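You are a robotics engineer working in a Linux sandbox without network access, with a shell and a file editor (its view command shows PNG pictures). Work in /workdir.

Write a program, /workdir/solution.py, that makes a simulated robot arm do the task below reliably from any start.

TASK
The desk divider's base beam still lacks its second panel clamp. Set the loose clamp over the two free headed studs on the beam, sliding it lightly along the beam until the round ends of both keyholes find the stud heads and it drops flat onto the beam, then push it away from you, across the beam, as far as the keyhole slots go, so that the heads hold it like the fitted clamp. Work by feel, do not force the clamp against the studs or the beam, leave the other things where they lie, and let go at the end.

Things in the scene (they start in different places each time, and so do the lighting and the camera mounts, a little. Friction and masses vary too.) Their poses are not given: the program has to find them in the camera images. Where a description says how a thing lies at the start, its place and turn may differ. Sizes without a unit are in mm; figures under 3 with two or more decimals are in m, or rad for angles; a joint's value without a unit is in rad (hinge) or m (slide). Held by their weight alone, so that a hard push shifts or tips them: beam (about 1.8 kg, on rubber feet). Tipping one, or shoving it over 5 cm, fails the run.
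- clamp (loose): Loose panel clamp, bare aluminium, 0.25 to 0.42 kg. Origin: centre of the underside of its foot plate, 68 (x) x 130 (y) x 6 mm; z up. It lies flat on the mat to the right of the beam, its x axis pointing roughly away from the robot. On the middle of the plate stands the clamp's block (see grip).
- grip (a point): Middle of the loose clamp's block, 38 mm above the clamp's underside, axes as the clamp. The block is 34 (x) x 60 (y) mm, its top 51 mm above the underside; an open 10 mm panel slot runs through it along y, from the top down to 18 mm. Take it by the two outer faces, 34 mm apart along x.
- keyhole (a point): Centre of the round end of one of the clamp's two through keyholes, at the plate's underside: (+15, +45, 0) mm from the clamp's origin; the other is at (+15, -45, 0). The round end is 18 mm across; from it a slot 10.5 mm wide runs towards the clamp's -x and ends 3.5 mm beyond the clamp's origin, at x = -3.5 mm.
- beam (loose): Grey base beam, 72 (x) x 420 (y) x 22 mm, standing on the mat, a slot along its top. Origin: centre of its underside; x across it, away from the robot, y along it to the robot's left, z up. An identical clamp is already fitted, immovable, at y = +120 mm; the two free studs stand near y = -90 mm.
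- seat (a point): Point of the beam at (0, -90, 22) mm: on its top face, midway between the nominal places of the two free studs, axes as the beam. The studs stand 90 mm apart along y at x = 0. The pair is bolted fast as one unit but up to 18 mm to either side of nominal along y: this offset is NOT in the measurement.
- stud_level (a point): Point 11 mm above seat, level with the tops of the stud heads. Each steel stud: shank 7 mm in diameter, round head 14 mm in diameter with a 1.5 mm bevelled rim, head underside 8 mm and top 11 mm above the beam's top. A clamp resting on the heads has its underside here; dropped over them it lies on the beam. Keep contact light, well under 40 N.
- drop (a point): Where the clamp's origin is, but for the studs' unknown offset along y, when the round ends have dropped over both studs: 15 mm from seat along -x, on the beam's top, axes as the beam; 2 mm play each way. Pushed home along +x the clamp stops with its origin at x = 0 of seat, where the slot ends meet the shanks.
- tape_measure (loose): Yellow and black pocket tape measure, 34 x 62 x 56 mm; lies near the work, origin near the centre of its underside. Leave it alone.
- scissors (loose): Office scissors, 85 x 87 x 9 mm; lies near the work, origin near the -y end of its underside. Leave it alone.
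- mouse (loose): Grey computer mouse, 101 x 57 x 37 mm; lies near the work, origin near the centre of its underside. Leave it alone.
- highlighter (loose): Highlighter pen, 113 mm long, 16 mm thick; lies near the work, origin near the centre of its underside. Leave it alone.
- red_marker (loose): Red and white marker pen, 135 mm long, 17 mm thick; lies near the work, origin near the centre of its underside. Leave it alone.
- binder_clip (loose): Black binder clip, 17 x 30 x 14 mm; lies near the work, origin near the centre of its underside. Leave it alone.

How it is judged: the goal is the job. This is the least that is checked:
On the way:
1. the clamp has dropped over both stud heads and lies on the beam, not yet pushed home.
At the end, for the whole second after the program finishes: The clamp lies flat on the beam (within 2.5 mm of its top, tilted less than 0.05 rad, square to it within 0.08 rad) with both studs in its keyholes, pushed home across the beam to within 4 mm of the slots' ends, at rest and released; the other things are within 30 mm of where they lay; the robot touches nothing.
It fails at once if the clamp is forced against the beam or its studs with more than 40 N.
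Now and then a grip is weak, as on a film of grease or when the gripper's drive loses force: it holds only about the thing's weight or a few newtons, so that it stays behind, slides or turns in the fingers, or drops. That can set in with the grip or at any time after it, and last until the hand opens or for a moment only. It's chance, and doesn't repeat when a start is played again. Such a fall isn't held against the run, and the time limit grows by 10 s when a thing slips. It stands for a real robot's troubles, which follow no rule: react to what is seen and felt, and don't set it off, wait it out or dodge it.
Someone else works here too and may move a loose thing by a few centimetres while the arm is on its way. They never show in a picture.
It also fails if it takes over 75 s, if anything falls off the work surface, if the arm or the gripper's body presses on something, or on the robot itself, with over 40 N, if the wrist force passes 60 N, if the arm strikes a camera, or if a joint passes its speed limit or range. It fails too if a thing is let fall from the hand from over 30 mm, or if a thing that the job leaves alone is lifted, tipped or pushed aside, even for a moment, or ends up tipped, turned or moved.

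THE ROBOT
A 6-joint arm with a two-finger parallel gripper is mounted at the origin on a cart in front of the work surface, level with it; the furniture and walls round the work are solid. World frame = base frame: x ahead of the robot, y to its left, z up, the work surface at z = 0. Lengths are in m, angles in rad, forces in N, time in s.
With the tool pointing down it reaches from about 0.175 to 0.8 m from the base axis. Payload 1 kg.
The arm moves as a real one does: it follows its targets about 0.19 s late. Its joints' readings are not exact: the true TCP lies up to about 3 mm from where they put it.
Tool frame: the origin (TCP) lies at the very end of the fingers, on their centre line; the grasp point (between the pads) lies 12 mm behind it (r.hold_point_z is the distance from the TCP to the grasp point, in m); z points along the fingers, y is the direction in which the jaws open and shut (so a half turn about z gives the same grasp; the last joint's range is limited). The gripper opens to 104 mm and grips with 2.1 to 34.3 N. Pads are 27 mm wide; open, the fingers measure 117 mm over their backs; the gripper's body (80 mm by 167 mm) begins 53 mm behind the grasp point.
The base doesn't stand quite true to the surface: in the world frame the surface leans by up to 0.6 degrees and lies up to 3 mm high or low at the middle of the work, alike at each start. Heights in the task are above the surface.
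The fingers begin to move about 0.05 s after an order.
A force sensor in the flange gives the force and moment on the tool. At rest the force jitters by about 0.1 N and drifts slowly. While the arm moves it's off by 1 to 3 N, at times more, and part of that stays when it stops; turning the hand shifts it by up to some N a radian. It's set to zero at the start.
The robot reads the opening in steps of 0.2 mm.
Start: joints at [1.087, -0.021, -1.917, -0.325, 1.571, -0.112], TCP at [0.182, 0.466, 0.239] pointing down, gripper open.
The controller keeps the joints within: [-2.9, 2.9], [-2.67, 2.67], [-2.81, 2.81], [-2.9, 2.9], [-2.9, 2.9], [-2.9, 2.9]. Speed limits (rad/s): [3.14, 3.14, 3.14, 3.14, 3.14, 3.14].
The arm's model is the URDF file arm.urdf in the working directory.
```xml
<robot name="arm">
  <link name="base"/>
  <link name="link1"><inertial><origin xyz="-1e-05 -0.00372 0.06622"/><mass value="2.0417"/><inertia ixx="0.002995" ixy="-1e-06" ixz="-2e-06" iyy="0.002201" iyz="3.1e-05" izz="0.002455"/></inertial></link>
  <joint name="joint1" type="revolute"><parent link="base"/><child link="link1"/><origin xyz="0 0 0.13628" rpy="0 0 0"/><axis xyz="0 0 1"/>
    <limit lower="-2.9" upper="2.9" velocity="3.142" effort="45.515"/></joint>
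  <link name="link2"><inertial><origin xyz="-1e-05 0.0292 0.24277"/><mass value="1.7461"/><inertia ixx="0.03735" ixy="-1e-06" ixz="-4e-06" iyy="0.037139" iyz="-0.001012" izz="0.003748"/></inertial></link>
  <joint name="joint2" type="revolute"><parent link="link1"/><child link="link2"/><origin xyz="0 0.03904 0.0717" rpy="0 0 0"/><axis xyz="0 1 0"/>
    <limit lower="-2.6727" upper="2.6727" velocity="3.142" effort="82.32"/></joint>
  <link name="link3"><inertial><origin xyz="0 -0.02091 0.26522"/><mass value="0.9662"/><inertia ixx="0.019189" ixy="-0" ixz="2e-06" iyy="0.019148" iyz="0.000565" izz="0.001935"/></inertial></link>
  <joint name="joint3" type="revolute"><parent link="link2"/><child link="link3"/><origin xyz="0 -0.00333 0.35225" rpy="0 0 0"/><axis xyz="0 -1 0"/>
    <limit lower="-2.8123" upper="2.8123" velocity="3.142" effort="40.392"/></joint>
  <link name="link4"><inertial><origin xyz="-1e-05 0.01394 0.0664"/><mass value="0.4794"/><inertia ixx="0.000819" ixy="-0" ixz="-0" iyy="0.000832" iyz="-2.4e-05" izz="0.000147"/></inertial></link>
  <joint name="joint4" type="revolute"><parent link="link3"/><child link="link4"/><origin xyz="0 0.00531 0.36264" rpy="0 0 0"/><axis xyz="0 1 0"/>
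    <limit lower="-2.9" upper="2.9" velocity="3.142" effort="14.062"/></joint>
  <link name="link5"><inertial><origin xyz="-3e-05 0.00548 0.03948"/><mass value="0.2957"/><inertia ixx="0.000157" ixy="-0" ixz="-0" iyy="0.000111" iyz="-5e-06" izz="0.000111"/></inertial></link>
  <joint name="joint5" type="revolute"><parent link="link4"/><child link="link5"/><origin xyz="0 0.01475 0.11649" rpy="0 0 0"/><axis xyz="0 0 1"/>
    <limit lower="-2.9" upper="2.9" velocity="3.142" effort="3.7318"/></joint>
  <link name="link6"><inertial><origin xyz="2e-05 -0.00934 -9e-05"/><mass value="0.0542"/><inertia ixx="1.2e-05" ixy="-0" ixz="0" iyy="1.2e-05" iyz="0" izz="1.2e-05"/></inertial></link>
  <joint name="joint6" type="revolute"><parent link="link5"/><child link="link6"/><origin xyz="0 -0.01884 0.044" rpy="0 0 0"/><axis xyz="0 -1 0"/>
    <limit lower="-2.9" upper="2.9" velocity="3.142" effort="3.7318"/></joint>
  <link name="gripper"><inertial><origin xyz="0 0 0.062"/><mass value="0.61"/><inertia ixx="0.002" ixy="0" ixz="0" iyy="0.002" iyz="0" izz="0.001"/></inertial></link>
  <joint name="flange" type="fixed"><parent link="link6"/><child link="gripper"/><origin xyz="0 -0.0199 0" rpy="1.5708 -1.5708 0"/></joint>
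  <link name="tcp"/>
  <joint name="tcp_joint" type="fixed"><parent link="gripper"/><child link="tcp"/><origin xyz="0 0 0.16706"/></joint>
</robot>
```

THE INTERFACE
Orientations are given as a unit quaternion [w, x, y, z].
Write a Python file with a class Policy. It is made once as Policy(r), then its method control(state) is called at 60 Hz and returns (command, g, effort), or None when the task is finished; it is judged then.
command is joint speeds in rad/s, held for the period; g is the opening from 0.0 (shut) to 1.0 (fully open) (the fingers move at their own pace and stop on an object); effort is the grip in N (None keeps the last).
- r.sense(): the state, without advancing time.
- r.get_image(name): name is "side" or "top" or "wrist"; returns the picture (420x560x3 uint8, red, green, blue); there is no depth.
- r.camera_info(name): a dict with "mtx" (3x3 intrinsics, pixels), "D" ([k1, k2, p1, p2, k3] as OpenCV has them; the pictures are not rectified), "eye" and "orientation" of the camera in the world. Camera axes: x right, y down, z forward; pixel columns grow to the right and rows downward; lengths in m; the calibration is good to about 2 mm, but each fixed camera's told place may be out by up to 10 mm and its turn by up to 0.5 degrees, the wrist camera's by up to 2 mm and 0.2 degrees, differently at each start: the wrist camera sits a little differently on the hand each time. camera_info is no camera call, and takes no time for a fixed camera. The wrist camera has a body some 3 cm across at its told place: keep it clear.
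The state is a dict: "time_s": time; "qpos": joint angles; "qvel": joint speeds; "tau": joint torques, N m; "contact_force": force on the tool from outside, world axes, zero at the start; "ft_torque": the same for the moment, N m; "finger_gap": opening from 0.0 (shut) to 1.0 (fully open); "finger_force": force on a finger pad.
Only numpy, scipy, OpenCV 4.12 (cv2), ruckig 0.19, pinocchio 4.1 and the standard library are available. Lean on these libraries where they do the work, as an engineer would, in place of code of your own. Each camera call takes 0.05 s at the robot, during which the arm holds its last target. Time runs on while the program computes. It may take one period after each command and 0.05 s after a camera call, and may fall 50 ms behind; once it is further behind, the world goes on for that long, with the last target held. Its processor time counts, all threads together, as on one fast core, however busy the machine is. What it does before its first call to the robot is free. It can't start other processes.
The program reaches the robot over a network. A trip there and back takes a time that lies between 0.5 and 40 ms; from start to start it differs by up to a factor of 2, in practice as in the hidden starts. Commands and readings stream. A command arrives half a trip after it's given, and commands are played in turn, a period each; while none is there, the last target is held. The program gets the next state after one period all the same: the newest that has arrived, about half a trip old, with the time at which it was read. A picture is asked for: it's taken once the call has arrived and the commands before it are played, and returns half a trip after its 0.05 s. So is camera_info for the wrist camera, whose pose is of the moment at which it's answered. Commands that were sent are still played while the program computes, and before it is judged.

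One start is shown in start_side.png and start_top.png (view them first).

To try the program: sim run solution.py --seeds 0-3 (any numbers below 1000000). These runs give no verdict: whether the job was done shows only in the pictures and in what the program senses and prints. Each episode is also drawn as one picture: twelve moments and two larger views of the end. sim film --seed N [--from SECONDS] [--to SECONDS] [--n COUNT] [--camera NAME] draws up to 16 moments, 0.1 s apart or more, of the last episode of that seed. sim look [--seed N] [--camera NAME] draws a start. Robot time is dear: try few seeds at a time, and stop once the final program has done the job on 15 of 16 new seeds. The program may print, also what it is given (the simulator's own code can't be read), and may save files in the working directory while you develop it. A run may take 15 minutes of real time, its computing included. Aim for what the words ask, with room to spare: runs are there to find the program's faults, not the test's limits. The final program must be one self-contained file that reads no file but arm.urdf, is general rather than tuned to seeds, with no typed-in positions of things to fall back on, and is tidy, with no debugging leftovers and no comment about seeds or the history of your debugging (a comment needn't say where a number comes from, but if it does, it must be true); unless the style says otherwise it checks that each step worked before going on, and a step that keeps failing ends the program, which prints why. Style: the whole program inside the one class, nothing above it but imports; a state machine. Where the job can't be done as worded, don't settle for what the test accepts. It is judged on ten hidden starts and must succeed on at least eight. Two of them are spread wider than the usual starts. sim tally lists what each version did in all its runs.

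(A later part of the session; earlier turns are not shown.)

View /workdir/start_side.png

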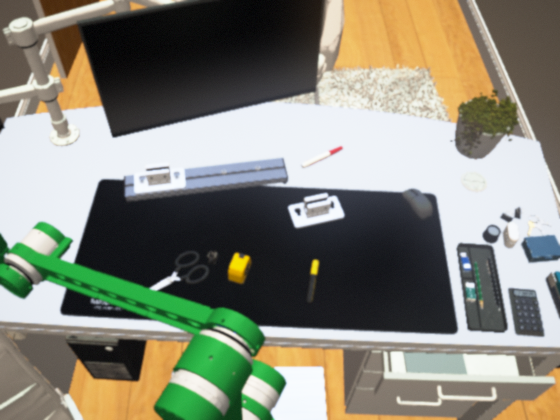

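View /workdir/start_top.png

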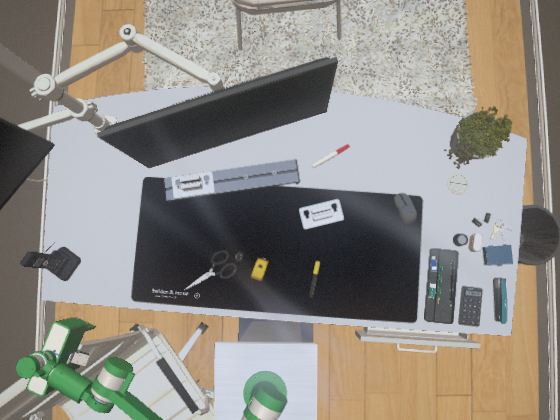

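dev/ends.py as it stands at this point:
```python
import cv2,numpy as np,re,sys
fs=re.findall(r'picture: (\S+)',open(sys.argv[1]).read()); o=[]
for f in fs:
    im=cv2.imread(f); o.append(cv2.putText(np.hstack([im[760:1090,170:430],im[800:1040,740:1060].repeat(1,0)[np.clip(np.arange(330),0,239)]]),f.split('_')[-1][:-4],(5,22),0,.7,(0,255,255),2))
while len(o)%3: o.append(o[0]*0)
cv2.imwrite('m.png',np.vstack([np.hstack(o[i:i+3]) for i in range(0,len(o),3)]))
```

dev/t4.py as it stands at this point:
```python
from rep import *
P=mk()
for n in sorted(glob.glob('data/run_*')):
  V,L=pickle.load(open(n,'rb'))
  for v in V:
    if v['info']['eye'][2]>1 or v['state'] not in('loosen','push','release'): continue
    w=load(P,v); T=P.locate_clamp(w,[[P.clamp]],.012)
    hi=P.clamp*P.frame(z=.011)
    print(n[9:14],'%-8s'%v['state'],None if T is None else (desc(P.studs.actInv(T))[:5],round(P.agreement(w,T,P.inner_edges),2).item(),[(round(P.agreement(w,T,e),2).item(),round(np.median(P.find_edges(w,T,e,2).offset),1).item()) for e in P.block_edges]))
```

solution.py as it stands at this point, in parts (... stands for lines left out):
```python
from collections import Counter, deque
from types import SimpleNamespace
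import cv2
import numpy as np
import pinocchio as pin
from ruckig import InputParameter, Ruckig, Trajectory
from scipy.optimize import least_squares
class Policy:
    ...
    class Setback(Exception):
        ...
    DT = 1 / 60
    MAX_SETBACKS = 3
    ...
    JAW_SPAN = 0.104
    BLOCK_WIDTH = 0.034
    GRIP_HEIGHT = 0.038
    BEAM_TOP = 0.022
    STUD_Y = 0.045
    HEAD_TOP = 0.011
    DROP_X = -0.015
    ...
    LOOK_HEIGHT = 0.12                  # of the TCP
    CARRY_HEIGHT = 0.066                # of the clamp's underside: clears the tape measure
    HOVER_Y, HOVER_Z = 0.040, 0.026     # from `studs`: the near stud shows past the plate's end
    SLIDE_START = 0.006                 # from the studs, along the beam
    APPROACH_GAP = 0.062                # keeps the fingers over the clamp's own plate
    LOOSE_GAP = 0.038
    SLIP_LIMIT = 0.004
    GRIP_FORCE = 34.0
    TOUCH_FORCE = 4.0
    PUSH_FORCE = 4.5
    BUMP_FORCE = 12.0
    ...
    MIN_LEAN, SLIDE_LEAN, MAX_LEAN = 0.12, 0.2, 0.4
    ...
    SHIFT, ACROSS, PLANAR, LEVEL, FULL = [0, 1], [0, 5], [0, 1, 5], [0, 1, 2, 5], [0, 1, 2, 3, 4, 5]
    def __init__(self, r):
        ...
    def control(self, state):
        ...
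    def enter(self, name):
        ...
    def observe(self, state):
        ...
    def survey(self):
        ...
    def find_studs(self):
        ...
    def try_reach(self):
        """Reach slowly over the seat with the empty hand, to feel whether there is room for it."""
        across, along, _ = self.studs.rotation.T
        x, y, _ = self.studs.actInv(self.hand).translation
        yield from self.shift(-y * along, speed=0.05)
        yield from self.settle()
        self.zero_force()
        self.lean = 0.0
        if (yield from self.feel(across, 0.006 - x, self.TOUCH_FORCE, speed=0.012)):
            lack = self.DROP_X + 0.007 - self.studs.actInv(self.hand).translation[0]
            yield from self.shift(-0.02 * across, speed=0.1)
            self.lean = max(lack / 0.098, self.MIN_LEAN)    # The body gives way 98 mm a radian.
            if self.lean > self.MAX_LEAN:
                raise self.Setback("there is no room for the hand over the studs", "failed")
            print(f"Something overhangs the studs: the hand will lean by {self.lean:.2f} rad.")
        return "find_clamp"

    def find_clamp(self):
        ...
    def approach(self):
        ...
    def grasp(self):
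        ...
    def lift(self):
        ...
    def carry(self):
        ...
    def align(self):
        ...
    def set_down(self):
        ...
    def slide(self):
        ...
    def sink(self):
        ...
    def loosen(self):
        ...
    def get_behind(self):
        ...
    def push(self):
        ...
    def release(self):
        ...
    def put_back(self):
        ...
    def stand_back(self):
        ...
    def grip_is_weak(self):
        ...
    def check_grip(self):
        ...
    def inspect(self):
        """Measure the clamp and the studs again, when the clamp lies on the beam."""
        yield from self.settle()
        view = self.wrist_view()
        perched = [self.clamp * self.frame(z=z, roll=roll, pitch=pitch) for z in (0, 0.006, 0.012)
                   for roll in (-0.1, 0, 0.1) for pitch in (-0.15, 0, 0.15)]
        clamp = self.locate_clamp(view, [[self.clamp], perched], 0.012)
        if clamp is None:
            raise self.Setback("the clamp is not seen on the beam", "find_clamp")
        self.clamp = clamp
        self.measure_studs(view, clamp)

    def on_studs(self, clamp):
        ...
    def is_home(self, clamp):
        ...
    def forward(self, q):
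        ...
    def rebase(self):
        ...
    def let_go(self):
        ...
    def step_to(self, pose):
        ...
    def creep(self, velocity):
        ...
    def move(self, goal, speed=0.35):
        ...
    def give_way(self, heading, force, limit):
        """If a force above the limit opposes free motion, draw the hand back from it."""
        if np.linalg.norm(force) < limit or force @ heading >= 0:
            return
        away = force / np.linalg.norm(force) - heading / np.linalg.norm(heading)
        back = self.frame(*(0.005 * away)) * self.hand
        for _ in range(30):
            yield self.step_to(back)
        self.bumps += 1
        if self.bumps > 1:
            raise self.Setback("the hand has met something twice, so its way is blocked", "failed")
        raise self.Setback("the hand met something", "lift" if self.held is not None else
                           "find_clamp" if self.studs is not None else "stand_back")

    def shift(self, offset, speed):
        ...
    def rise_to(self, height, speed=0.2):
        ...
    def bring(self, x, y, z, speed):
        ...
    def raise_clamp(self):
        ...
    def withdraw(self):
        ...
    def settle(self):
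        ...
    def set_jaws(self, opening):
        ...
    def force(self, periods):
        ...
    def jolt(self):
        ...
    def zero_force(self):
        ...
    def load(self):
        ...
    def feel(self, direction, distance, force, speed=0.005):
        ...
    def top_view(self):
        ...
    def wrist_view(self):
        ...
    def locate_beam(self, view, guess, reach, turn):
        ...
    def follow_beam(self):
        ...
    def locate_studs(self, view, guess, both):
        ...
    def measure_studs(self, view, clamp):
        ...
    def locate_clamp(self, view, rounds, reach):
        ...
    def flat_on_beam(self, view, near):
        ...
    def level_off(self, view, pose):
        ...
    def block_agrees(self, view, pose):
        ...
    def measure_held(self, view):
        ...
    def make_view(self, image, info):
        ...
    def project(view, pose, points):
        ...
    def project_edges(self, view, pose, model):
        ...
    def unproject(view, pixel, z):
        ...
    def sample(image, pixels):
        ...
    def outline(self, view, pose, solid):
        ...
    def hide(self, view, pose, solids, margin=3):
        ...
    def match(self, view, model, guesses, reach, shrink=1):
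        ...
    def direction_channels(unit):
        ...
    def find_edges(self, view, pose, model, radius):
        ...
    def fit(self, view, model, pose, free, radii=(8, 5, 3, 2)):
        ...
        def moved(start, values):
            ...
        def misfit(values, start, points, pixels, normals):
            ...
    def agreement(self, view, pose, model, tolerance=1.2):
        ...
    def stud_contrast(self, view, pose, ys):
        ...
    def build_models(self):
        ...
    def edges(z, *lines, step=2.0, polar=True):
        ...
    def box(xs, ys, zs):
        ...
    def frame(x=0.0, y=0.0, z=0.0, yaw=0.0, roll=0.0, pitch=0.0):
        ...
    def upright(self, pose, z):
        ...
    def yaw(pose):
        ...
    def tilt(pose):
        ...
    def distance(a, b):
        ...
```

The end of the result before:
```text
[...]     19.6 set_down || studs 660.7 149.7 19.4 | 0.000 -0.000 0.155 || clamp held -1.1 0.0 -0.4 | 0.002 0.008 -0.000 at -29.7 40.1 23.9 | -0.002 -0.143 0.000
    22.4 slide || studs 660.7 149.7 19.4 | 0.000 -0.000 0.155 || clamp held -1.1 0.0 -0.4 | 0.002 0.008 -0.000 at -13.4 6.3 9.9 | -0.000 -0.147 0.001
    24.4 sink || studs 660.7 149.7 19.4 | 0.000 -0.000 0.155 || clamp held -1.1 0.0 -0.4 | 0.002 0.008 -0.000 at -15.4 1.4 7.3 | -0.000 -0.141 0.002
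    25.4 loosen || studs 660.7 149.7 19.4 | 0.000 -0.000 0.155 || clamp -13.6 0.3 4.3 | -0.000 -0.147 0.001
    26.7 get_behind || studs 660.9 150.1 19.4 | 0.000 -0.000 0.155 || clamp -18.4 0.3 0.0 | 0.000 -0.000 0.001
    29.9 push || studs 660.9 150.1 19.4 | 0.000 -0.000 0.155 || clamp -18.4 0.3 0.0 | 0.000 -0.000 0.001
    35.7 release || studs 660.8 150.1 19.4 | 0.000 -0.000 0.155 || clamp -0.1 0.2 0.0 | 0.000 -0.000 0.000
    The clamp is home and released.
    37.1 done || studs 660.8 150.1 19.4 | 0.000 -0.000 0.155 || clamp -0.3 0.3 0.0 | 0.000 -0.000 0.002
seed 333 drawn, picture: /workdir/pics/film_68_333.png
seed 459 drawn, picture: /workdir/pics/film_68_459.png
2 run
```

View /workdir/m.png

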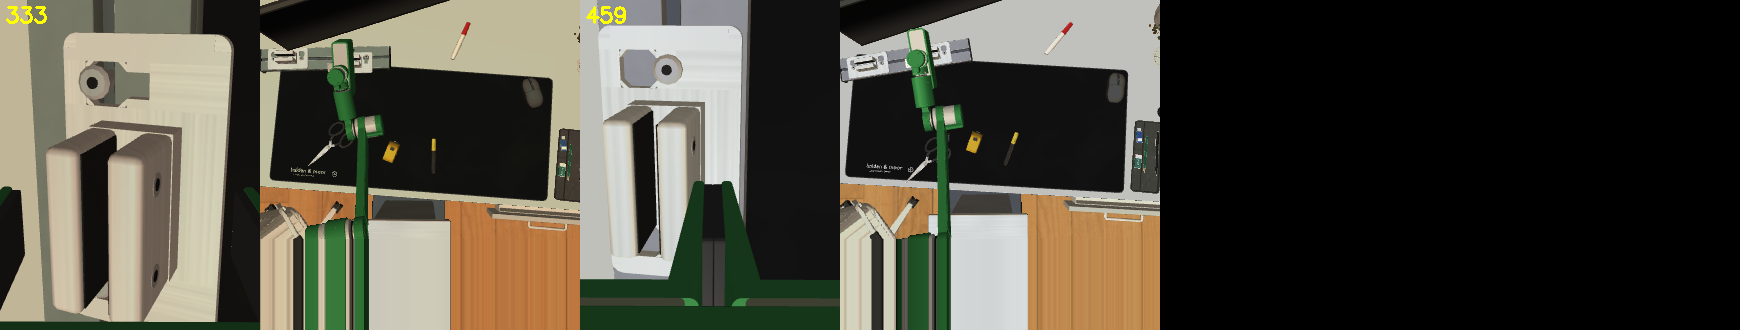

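```bash
cd /workdir; python3 - <<'E'
s=open('solution.py').read()
def rep(a,b):
    global s
    assert s.count(a)==1,a
    s=s.replace(a,b)
rep('''        perched = [self.clamp * self.frame(z=z, roll=roll, pitch=pitch) for z in (0, 0.006, 0.012)
                   for roll in (-0.1, 0, 0.1) for pitch in (-0.15, 0, 0.15)]
        clamp = self.locate_clamp(view, [[self.clamp], perched], 0.012)
''','''        flat = self.upright(self.clamp, self.studs.translation[2])
        perched = [flat * self.frame(z=z, roll=roll, pitch=pitch) for z in (0, 0.006, 0.012)
                   for roll in (-0.1, 0, 0.1) for pitch in (-0.3, -0.15, 0, 0.15)]
        clamp = self.locate_clamp(view, [[flat], perched], 0.012)
''')
open('solution.py','w').write(s)
E
sed -i 's/T=P.locate_clamp(w,\[\[P.clamp\]\],.012)/T=P.locate_clamp(w,[[P.upright(P.clamp,P.studs.translation[2])]],.012)/' dev/t4.py; python3 dev/t4.py | grep -E "^(42088|42646|41257|41794)|None"; sim run solution.py --seeds 333 | grep -v drawn; awk 'length>112' solution.py; sed -n 1,125p solution.py
```

```text
41257 loosen   (array([-17.521,   0.735,   0.   ,   0.   ,   0.   ]), 0.91, [(1.0, 0.0), (0.9, -1.0), (1.0, -0.3)])
41257 push     (array([-0.186,  0.772, -0.244,  0.009,  0.022]), 0.73, [(1.0, -0.0), (1.0, -0.0), (0.5, -0.2)])
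41257 release  (array([0.277, 0.719, 0.   , 0.   , 0.   ]), 0.73, [(1.0, -0.0), (1.0, -0.9), (0.58, -0.3)])
41794 loosen   (array([-17.176,   0.274,   0.   ,   0.   ,   0.   ]), 0.9, [(1.0, -0.1), (1.0, -0.6), (1.0, -0.4)])
41794 push     (array([-0.259,  0.191, -0.41 ,  0.007,  0.027]), 0.71, [(1.0, -0.1), (1.0, 0.0), (0.38, -1.6)])
41794 release  (array([0.549, 0.113, 0.   , 0.   , 0.   ]), 0.83, [(1.0, -0.1), (1.0, -0.6), (1.0, -0.5)])
42088 loosen   (array([-17.136,   1.007,   0.   ,   0.   ,   0.   ]), 0.81, [(1.0, -0.1), (1.0, -0.3), (0.58, -0.5)])
42646 loosen   (array([-18.229,   0.659,   0.   ,   0.   ,  -0.   ]), 0.91, [(1.0, -0.1), (1.0, 0.1), (0.92, -0.2)])
42646 push     (array([-0.129,  0.228,  0.   ,  0.   , -0.   ]), 0.7, [(1.0, -0.1), (1.0, -0.1), (0.33, -1.3)])
42646 release  (array([-0.348,  0.271,  0.   ,  0.   , -0.   ]), 0.87, [(1.0, -0.0), (1.0, 0.1), (1.0, -0.1)])
seed 333: ran (35.53 s, 1.84 s of it while the program computed)
  peaks (forces smoothed over 0.04 s; joint_speed as a share of its limit): {'wrist_N': 12.84, 'joint_speed': 0.4}
  printed:
    Something overhangs the studs: the hand will lean by 0.33 rad.
    The clamp is home and released.
1 run
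from collections import Counter, deque
from types import SimpleNamespace

import cv2
import numpy as np
import pinocchio as pin
from ruckig import InputParameter, Ruckig, Trajectory
from scipy.optimize import least_squares


class Policy:
    """Fits the loose panel clamp on the beam's two free studs.

    A state machine: each state is a generator that yields joint speeds, one period at a time,
    and returns the name of the next state. A check that fails raises Setback, which names the
    state to go on from; a state that has too many setbacks ends the program.

    Where furniture overhangs the seat, the gripper's body does not fit there upright. The hand
    then leans towards the robot by the angle `lean`, tips the clamp in over the studs, and pushes
    it home from behind with shut fingers.

    Poses, all with the axes of their thing:
      seat   the beam's nominal seat, as the top camera sees it
      studs  the point of the beam's top midway between the free studs, by the wrist camera
      clamp  the loose clamp, while it is not held
      held   the clamp in the hand's frame while it is held, otherwise None
    """

    class Setback(Exception):
        """Arguments: what went wrong, and the state to go on from."""

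    DT = 1 / 60
    MAX_SETBACKS = 3

    # Sizes from the task, m.
    JAW_SPAN = 0.104
    BLOCK_WIDTH = 0.034
    GRIP_HEIGHT = 0.038
    BEAM_TOP = 0.022
    STUD_Y = 0.045
    HEAD_TOP = 0.011
    DROP_X = -0.015

    # Choices, m and N.
    LOOK_HEIGHT = 0.12                  # of the TCP
    CARRY_HEIGHT = 0.066                # of the clamp's underside: clears the tape measure
    HOVER_Y, HOVER_Z = 0.040, 0.026     # from `studs`: the near stud shows past the plate's end
    SLIDE_START = 0.006                 # from the studs, along the beam
    APPROACH_GAP = 0.062                # keeps the fingers over the clamp's own plate
    LOOSE_GAP = 0.038
    SLIP_LIMIT = 0.004
    GRIP_FORCE = 34.0
    TOUCH_FORCE = 4.0
    PUSH_FORCE = 4.5
    BUMP_FORCE = 12.0

    # Leaning, rad. Beyond SLIDE_LEAN the beam's edge leaves the plate too little room to drop.
    MIN_LEAN, SLIDE_LEAN, MAX_LEAN = 0.12, 0.2, 0.4

    # Which of (x, y, z, turn about x, about y, about z) a fit may change.
    SHIFT, ACROSS, PLANAR, LEVEL, FULL = [0, 1], [0, 5], [0, 1, 5], [0, 1, 2, 5], [0, 1, 2, 3, 4, 5]

    def __init__(self, r):
        self.r = r
        self.arm = pin.buildModelFromUrdf("arm.urdf")
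        self.arm_data = self.arm.createData()
        self.tcp = self.arm.getFrameId("tcp")
        self.build_models()
        # The hand in the clamp's frame: jaws across the block, wrist camera on the -y side.
        self.tcp_height = self.GRIP_HEIGHT - abs(r.hold_point_z)
        self.grip = self.frame(z=self.tcp_height, yaw=-np.pi / 2, roll=np.pi)

        self.forces = deque(maxlen=42)
        self.trail = deque(maxlen=7)
        self.observe(r.sense())
        self.rebase()
        self.park = self.hand
        self.opening = self.JAW_SPAN
        self.tare = np.zeros(3)
        self.seat = self.studs = self.studs_from_seat = None
        self.clamp = self.held = self.resting_place = None
        self.held_seen = False
        self.lean = 0.0

        self.setbacks = Counter()
        self.bumps = 0
        self.states = {state.__name__: state for state in (
            self.survey, self.find_studs, self.try_reach, self.find_clamp, self.approach, self.grasp,
            self.lift, self.carry, self.align, self.set_down, self.slide, self.sink, self.loosen,
            self.get_behind, self.push, self.release, self.put_back, self.stand_back)}
        self.enter("survey")

    def control(self, state):
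        self.observe(state)
        while self.state in self.states:
            try:
                return next(self.running), self.opening / self.JAW_SPAN, self.GRIP_FORCE
            except StopIteration as end:
                self.enter(end.value)
            except self.Setback as setback:
                reason, resume = setback.args
                self.setbacks[self.state] += 1
                if resume == "failed" or self.setbacks[self.state] > self.MAX_SETBACKS:
                    print(f"Giving up in '{self.state}': {reason}.")
                    resume = "failed"
                else:
                    print(f"In '{self.state}' {reason}; going on with '{resume}'.")
                self.enter(resume)
        return None

    def enter(self, name):
        self.state = name
        if name in self.states:
            self.running = self.states[name]()

    def observe(self, state):
        self.sensed = state
        self.hand = self.forward(np.array(state["qpos"]))
        self.gap = state["finger_gap"] * self.JAW_SPAN
        self.forces.append(np.array(state["contact_force"]))
        self.trail.append(self.hand.translation.copy())

    # ------------------------------------------------------------------ states

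    def survey(self):
```

```bash
cd /workdir; python3 - <<'E'
s=open('solution.py').read()
def rep(a,b):
    global s
    assert s.count(a)==1,a
    s=s.replace(a,b)
rep("0.006 - x, self.TOUCH_FORCE, speed=0.012)","0.006 - x, self.REACH_FORCE, speed=0.012)")
rep("    BUMP_FORCE = 12.0\n","    REACH_FORCE = 6.0\n    BUMP_FORCE = 12.0\n")
rep('''"find_clamp" if self.studs is not None else "stand_back")''','''"find_clamp" if self.resting_place is not None else "stand_back")''')
open('solution.py','w').write(s)
E
md5sum solution.py; sim run solution.py --seeds 700-707 | tee dev/b1.txt | grep -v drawn; python3 dev/ends.py dev/b1.txt
```

View /workdir/m.png

```text
881b70c7df0666bd0336b703cc95ab7b  solution.py
seed 700: ran (35.09 s, 1.74 s of it while the program computed)
  peaks (forces smoothed over 0.04 s; joint_speed as a share of its limit): {'wrist_N': 8.71, 'joint_speed': 0.31}; upsets: ['clamp was moved 31 mm at 10.5 s']
  printed:
    The clamp is home and released.
seed 701: ran (40.28 s, 1.9 s of it while the program computed)
  peaks (forces smoothed over 0.04 s; joint_speed as a share of its limit): {'wrist_N': 19.05, 'joint_speed': 0.4}; upsets: ['clamp was moved 23 mm at 10.5 s']
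  printed:
    Something overhangs the studs: the hand will lean by 0.12 rad.
    The clamp is home and released.
seed 702: ran (35.77 s, 1.36 s of it while the program computed)
  peaks (forces smoothed over 0.04 s; joint_speed as a share of its limit): {'wrist_N': 7.51, 'joint_speed': 0.35}
  printed:
    The clamp is home and released.
seed 703: ran (35.26 s, 1.39 s of it while the program computed)
  peaks (forces smoothed over 0.04 s; joint_speed as a share of its limit): {'wrist_N': 7.59, 'joint_speed': 0.29}
  printed:
    The clamp is home and released.
seed 704: ran (34.98 s, 1.51 s of it while the program computed)
  peaks (forces smoothed over 0.04 s; joint_speed as a share of its limit): {'wrist_N': 7.82, 'joint_speed': 0.35}; upsets: ['clamp was moved 15 mm at 9.6 s']
  printed:
    The clamp is home and released.
seed 705: ran (35.45 s, 1.62 s of it while the program computed)
  peaks (forces smoothed over 0.04 s; joint_speed as a share of its limit): {'wrist_N': 8.44, 'joint_speed': 0.34}; upsets: ['clamp was moved 32 mm at 3.5 s']
  printed:
    The clamp is home and released.
seed 706: ran (34.71 s, 1.84 s of it while the program computed)
  peaks (forces smoothed over 0.04 s; joint_speed as a share of its limit): {'wrist_N': 8.03, 'joint_speed': 0.33}
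  printed:
    The clamp is home and released.
seed 707: ran (34.36 s, 1.26 s of it while the program computed)
  peaks (forces smoothed over 0.04 s; joint_speed as a share of its limit): {'wrist_N': 7.8, 'joint_speed': 0.35}
  printed:
    The clamp is home and released.
8 run
```

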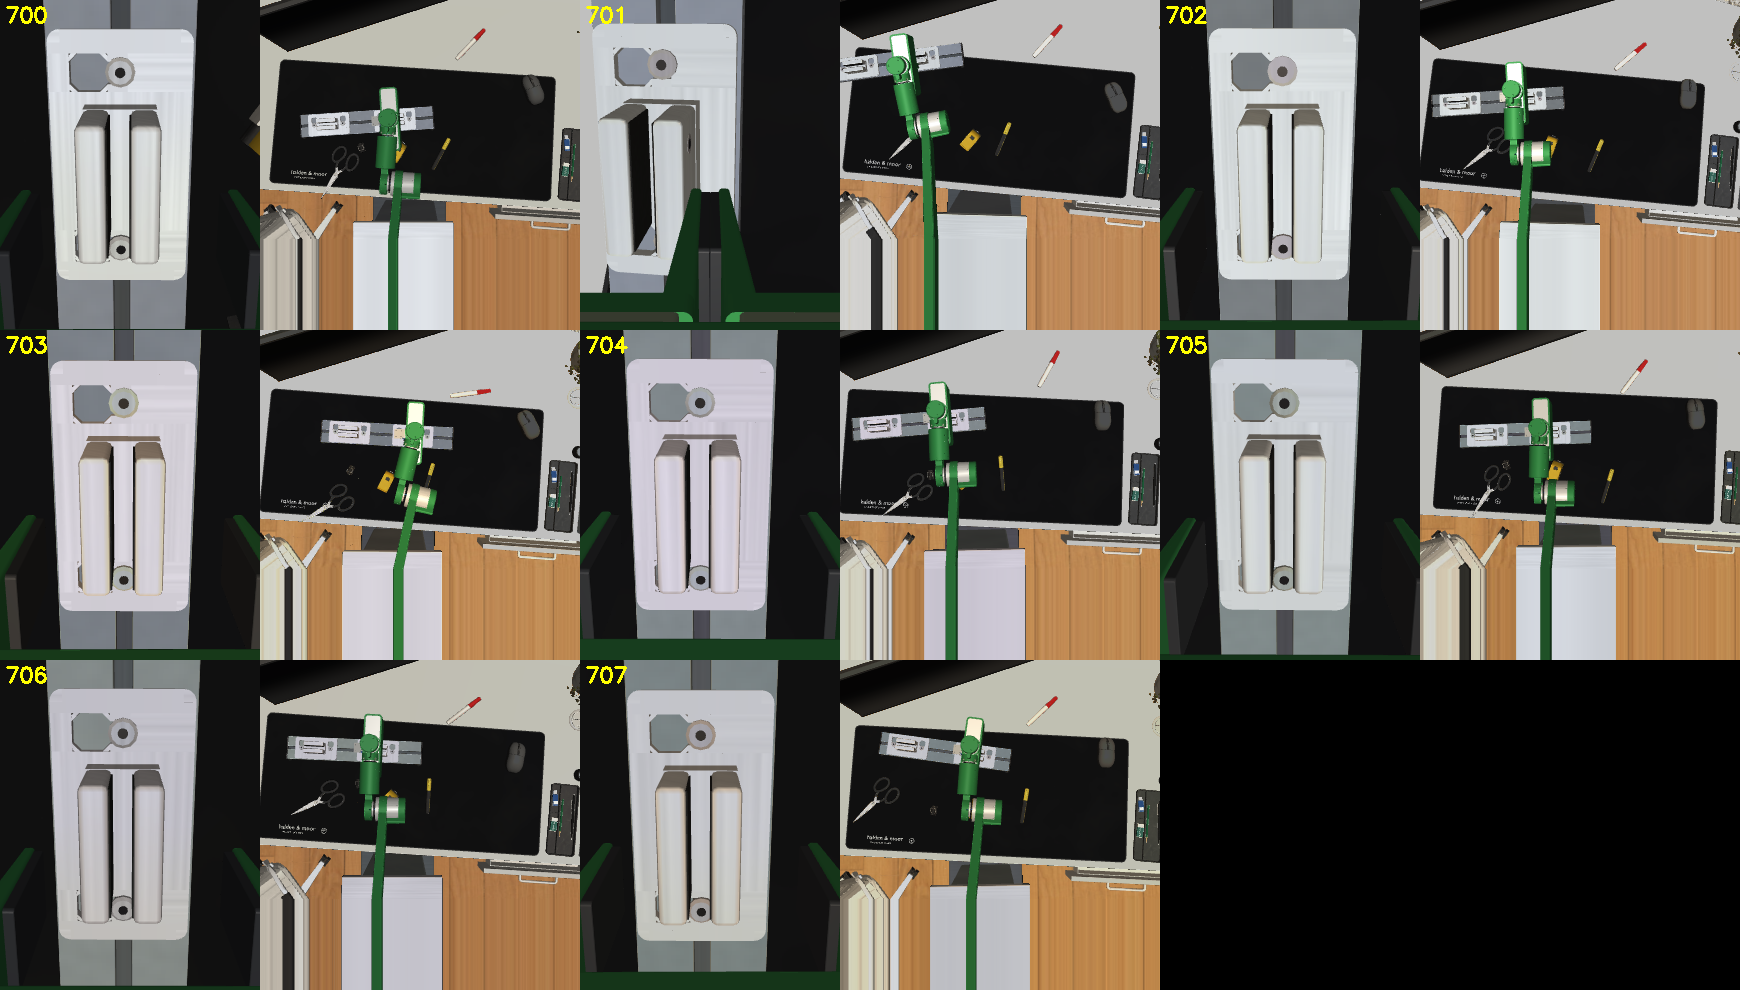

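```bash
cd /workdir; sim run solution.py --seeds 708-715 | tee dev/b2.txt | grep -v drawn; python3 dev/ends.py dev/b2.txt; md5sum solution.py; sim tally | tail -40
```

View /workdir/m.png

```text
seed 708: ran (34.96 s, 1.41 s of it while the program computed)
  peaks (forces smoothed over 0.04 s; joint_speed as a share of its limit): {'wrist_N': 8.02, 'joint_speed': 0.36}
  printed:
    The clamp is home and released.
seed 709: ran (37.21 s, 1.72 s of it while the program computed)
  peaks (forces smoothed over 0.04 s; joint_speed as a share of its limit): {'wrist_N': 7.97, 'joint_speed': 0.34}; upsets: ['clamp was moved 29 mm at 11.9 s']
  printed:
    The clamp is home and released.
seed 710: ran (34.86 s, 1.28 s of it while the program computed)
  peaks (forces smoothed over 0.04 s; joint_speed as a share of its limit): {'wrist_N': 7.79, 'joint_speed': 0.44}
  printed:
    The clamp is home and released.
seed 711: ran (36.25 s, 1.48 s of it while the program computed)
  peaks (forces smoothed over 0.04 s; joint_speed as a share of its limit): {'wrist_N': 8.42, 'joint_speed': 0.3}; upsets: ['clamp was moved 17 mm at 10.2 s']
  printed:
    The clamp is home and released.
seed 712: ran (35.04 s, 1.25 s of it while the program computed)
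  peaks (forces smoothed over 0.04 s; joint_speed as a share of its limit): {'wrist_N': 7.69, 'joint_speed': 0.31}; upsets: ['clamp was moved 18 mm at 10.3 s']
  printed:
    The clamp is home and released.
seed 713: ran (35.26 s, 1.26 s of it while the program computed)
  peaks (forces smoothed over 0.04 s; joint_speed as a share of its limit): {'wrist_N': 8.08, 'joint_speed': 0.35}; upsets: ['clamp was moved 25 mm at 10.1 s']
  printed:
    The clamp is home and released.
seed 714: ran (35.82 s, 1.61 s of it while the program computed)
  peaks (forces smoothed over 0.04 s; joint_speed as a share of its limit): {'wrist_N': 7.69, 'joint_speed': 0.29}
  printed:
    The clamp is home and released.
seed 715: ran (37.06 s, 1.75 s of it while the program computed)
  peaks (forces smoothed over 0.04 s; joint_speed as a share of its limit): {'wrist_N': 7.24, 'joint_speed': 0.35}; upsets: ['clamp was moved 33 mm at 11.5 s']
  printed:
    The clamp is home and released.
8 run
881b70c7df0666bd0336b703cc95ab7b  solution.py
versions 1-8: 36 runs
version 9, dev/f_hover.py: 1 runs, on seeds 5; peak wrist force 7 N, highest fall 3 mm, largest shift of a thing to be left alone 0 mm
version 10, dev/f_wide.py: 1 runs, on seeds 6; peak wrist force 8 N, highest fall 0 mm, largest shift of a thing to be left alone 0 mm
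version 11, dev/f_slide.py: 1 runs, on seeds 7; peak wrist force 7 N, highest fall 2 mm, largest shift of a thing to be left alone 0 mm
version 12, dev/f_studs.py: 1 runs, on seeds 8; peak wrist force 8 N, highest fall 9 mm, largest shift of a thing to be left alone 0 mm
version 13, dev/f_roll.py: 1 runs, on seeds 9; peak wrist force 7 N, highest fall 4 mm, largest shift of a thing to be left alone 40 mm
version 14, solution.py: 8 runs, on seeds 100-107; peak wrist force 9 N, highest fall 0 mm, largest shift of a thing to be left alone 0 mm
version 15, dev/f_beam.py: 1 runs, on seeds 107; peak wrist force 7 N, highest fall 0 mm, largest shift of a thing to be left alone 0 mm
version 16, solution.py: 8 runs, on seeds 200-207; peak wrist force 41 N, highest fall 0 mm, largest shift of a thing to be left alone 0 mm
version 17, dev/grab.py: 1 runs, on seeds 201; peak wrist force 0 N, highest fall 0 mm, largest shift of a thing to be left alone 0 mm
version 18, solution.py: 9 runs, on seeds 501,600-607; peak wrist force 46 N, highest fall 0 mm, largest shift of a thing to be left alone 0 mm
version 19, solution.py: 1 runs, on seeds 333; peak wrist force 13 N, highest fall 0 mm, largest shift of a thing to be left alone 0 mm
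version 20, solution.py as it stands: 16 runs, on seeds 700-715; peak wrist force 19 N, highest fall 0 mm, largest shift of a thing to be left alone 0 mm
```

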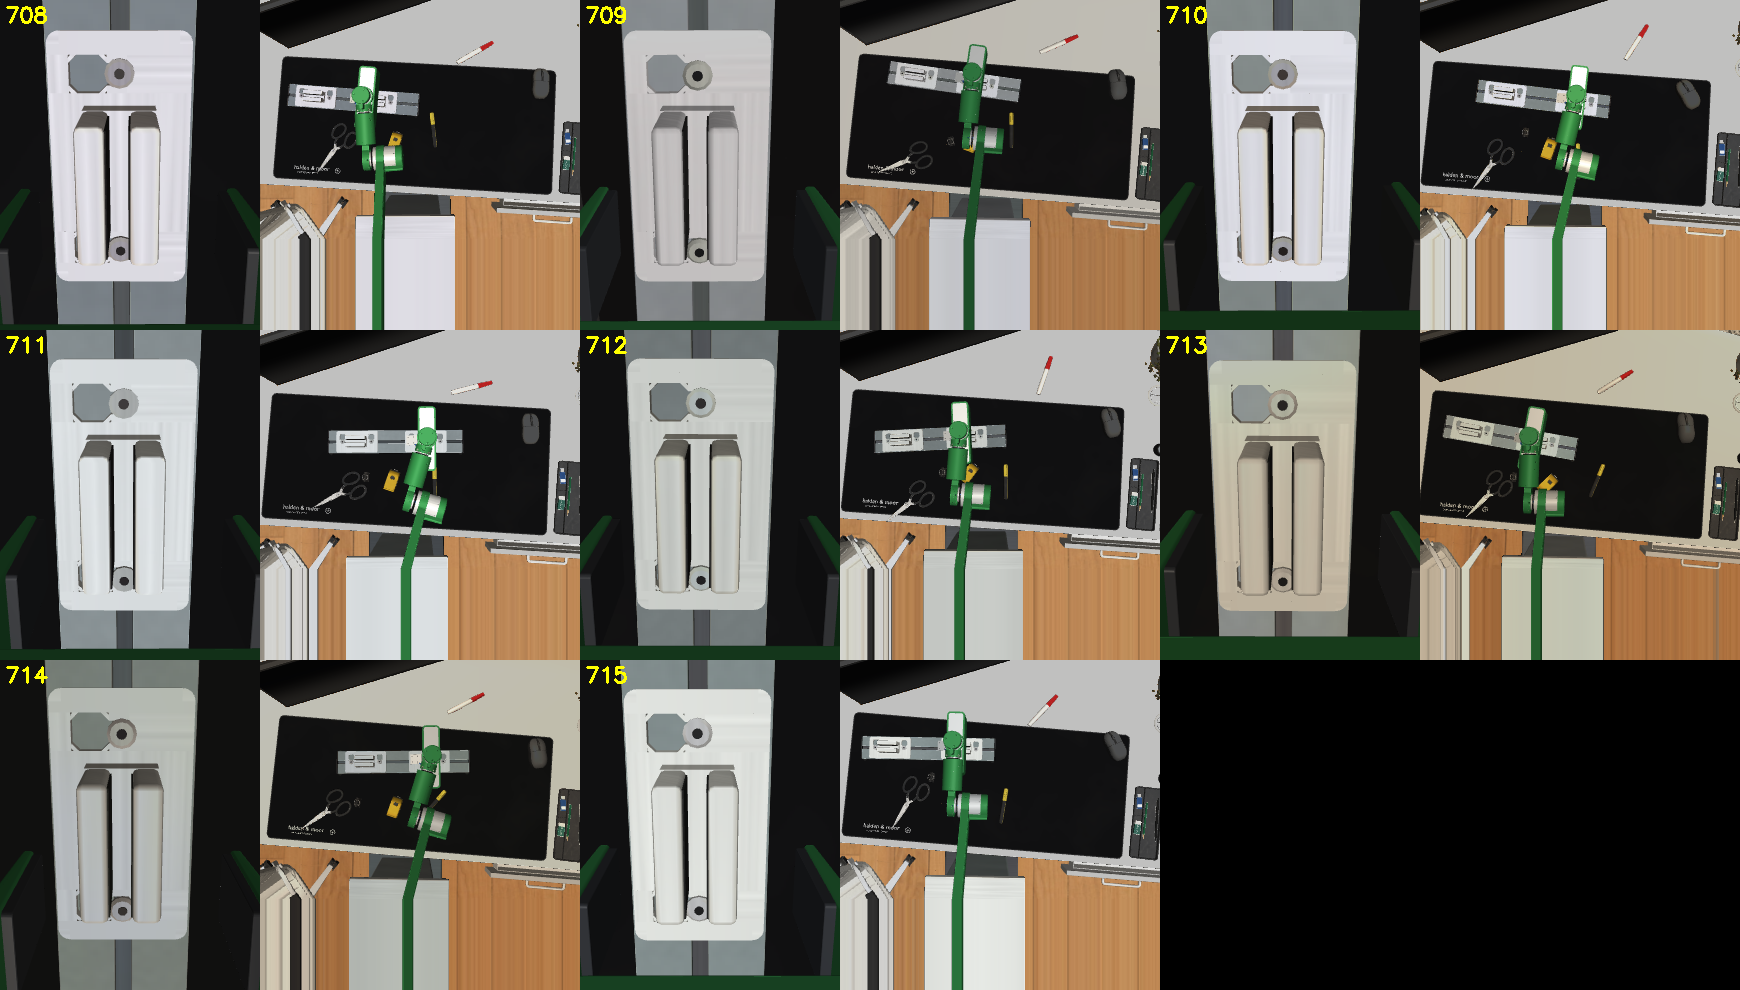

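```bash
cd /workdir; python3 - <<'E'
import ast,re
src=open('solution.py').read(); t=ast.parse(src); c=t.body[-1]
print([type(n).__name__ for n in t.body])
defs={n.name:n for n in c.body if isinstance(n,(ast.FunctionDef,ast.ClassDef))}
names=set(defs)|{x.id for n in c.body if isinstance(n,ast.Assign) for x in ast.walk(n.targets[0]) if isinstance(x,ast.Name)}
A=[n for n in ast.walk(c) if isinstance(n,ast.Attribute) and isinstance(n.value,ast.Name) and n.value.id=='self']
names|={n.attr for n in A if isinstance(n.ctx,ast.Store)}; used={n.attr for n in A if isinstance(n.ctx,ast.Load)}
print('undefined',used-names,'unused',names-used)
print('state names',{n.value for n in ast.walk(c) if isinstance(n,ast.Constant) and isinstance(n.value,str) and re.fullmatch('[a-z_]+',n.value)}-set(defs))
for n in ast.walk(c):
    if isinstance(n,ast.Call) and isinstance(n.func,ast.Attribute) and getattr(n.func.value,'id','')=='self' and isinstance(defs.get(n.func.attr),ast.FunctionDef):
        d=defs[n.func.attr]; k=len(d.args.args)-(0 if d.decorator_list else 1)
        if not d.args.vararg and not any(isinstance(a,ast.Starred) for a in n.args) and not k-len(d.args.defaults)<=len(n.args)+len(n.keywords)<=k: print('arity',n.lineno)
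E
grep -niE "seed|debug|todo" solution.py; wc -l solution.py
```

```text
['ImportFrom', 'ImportFrom', 'Import', 'Import', 'Import', 'ImportFrom', 'ImportFrom', 'ClassDef']
undefined set() unused {'control', '__init__'}
state names {'contact_force', 'finger_force', 'top', 'wrist', 'failed', 'cauchy', 'mtx', 'done', 'tcp', 'orientation', 'eye', 'qpos', 'finger_gap'}
841 solution.py
```

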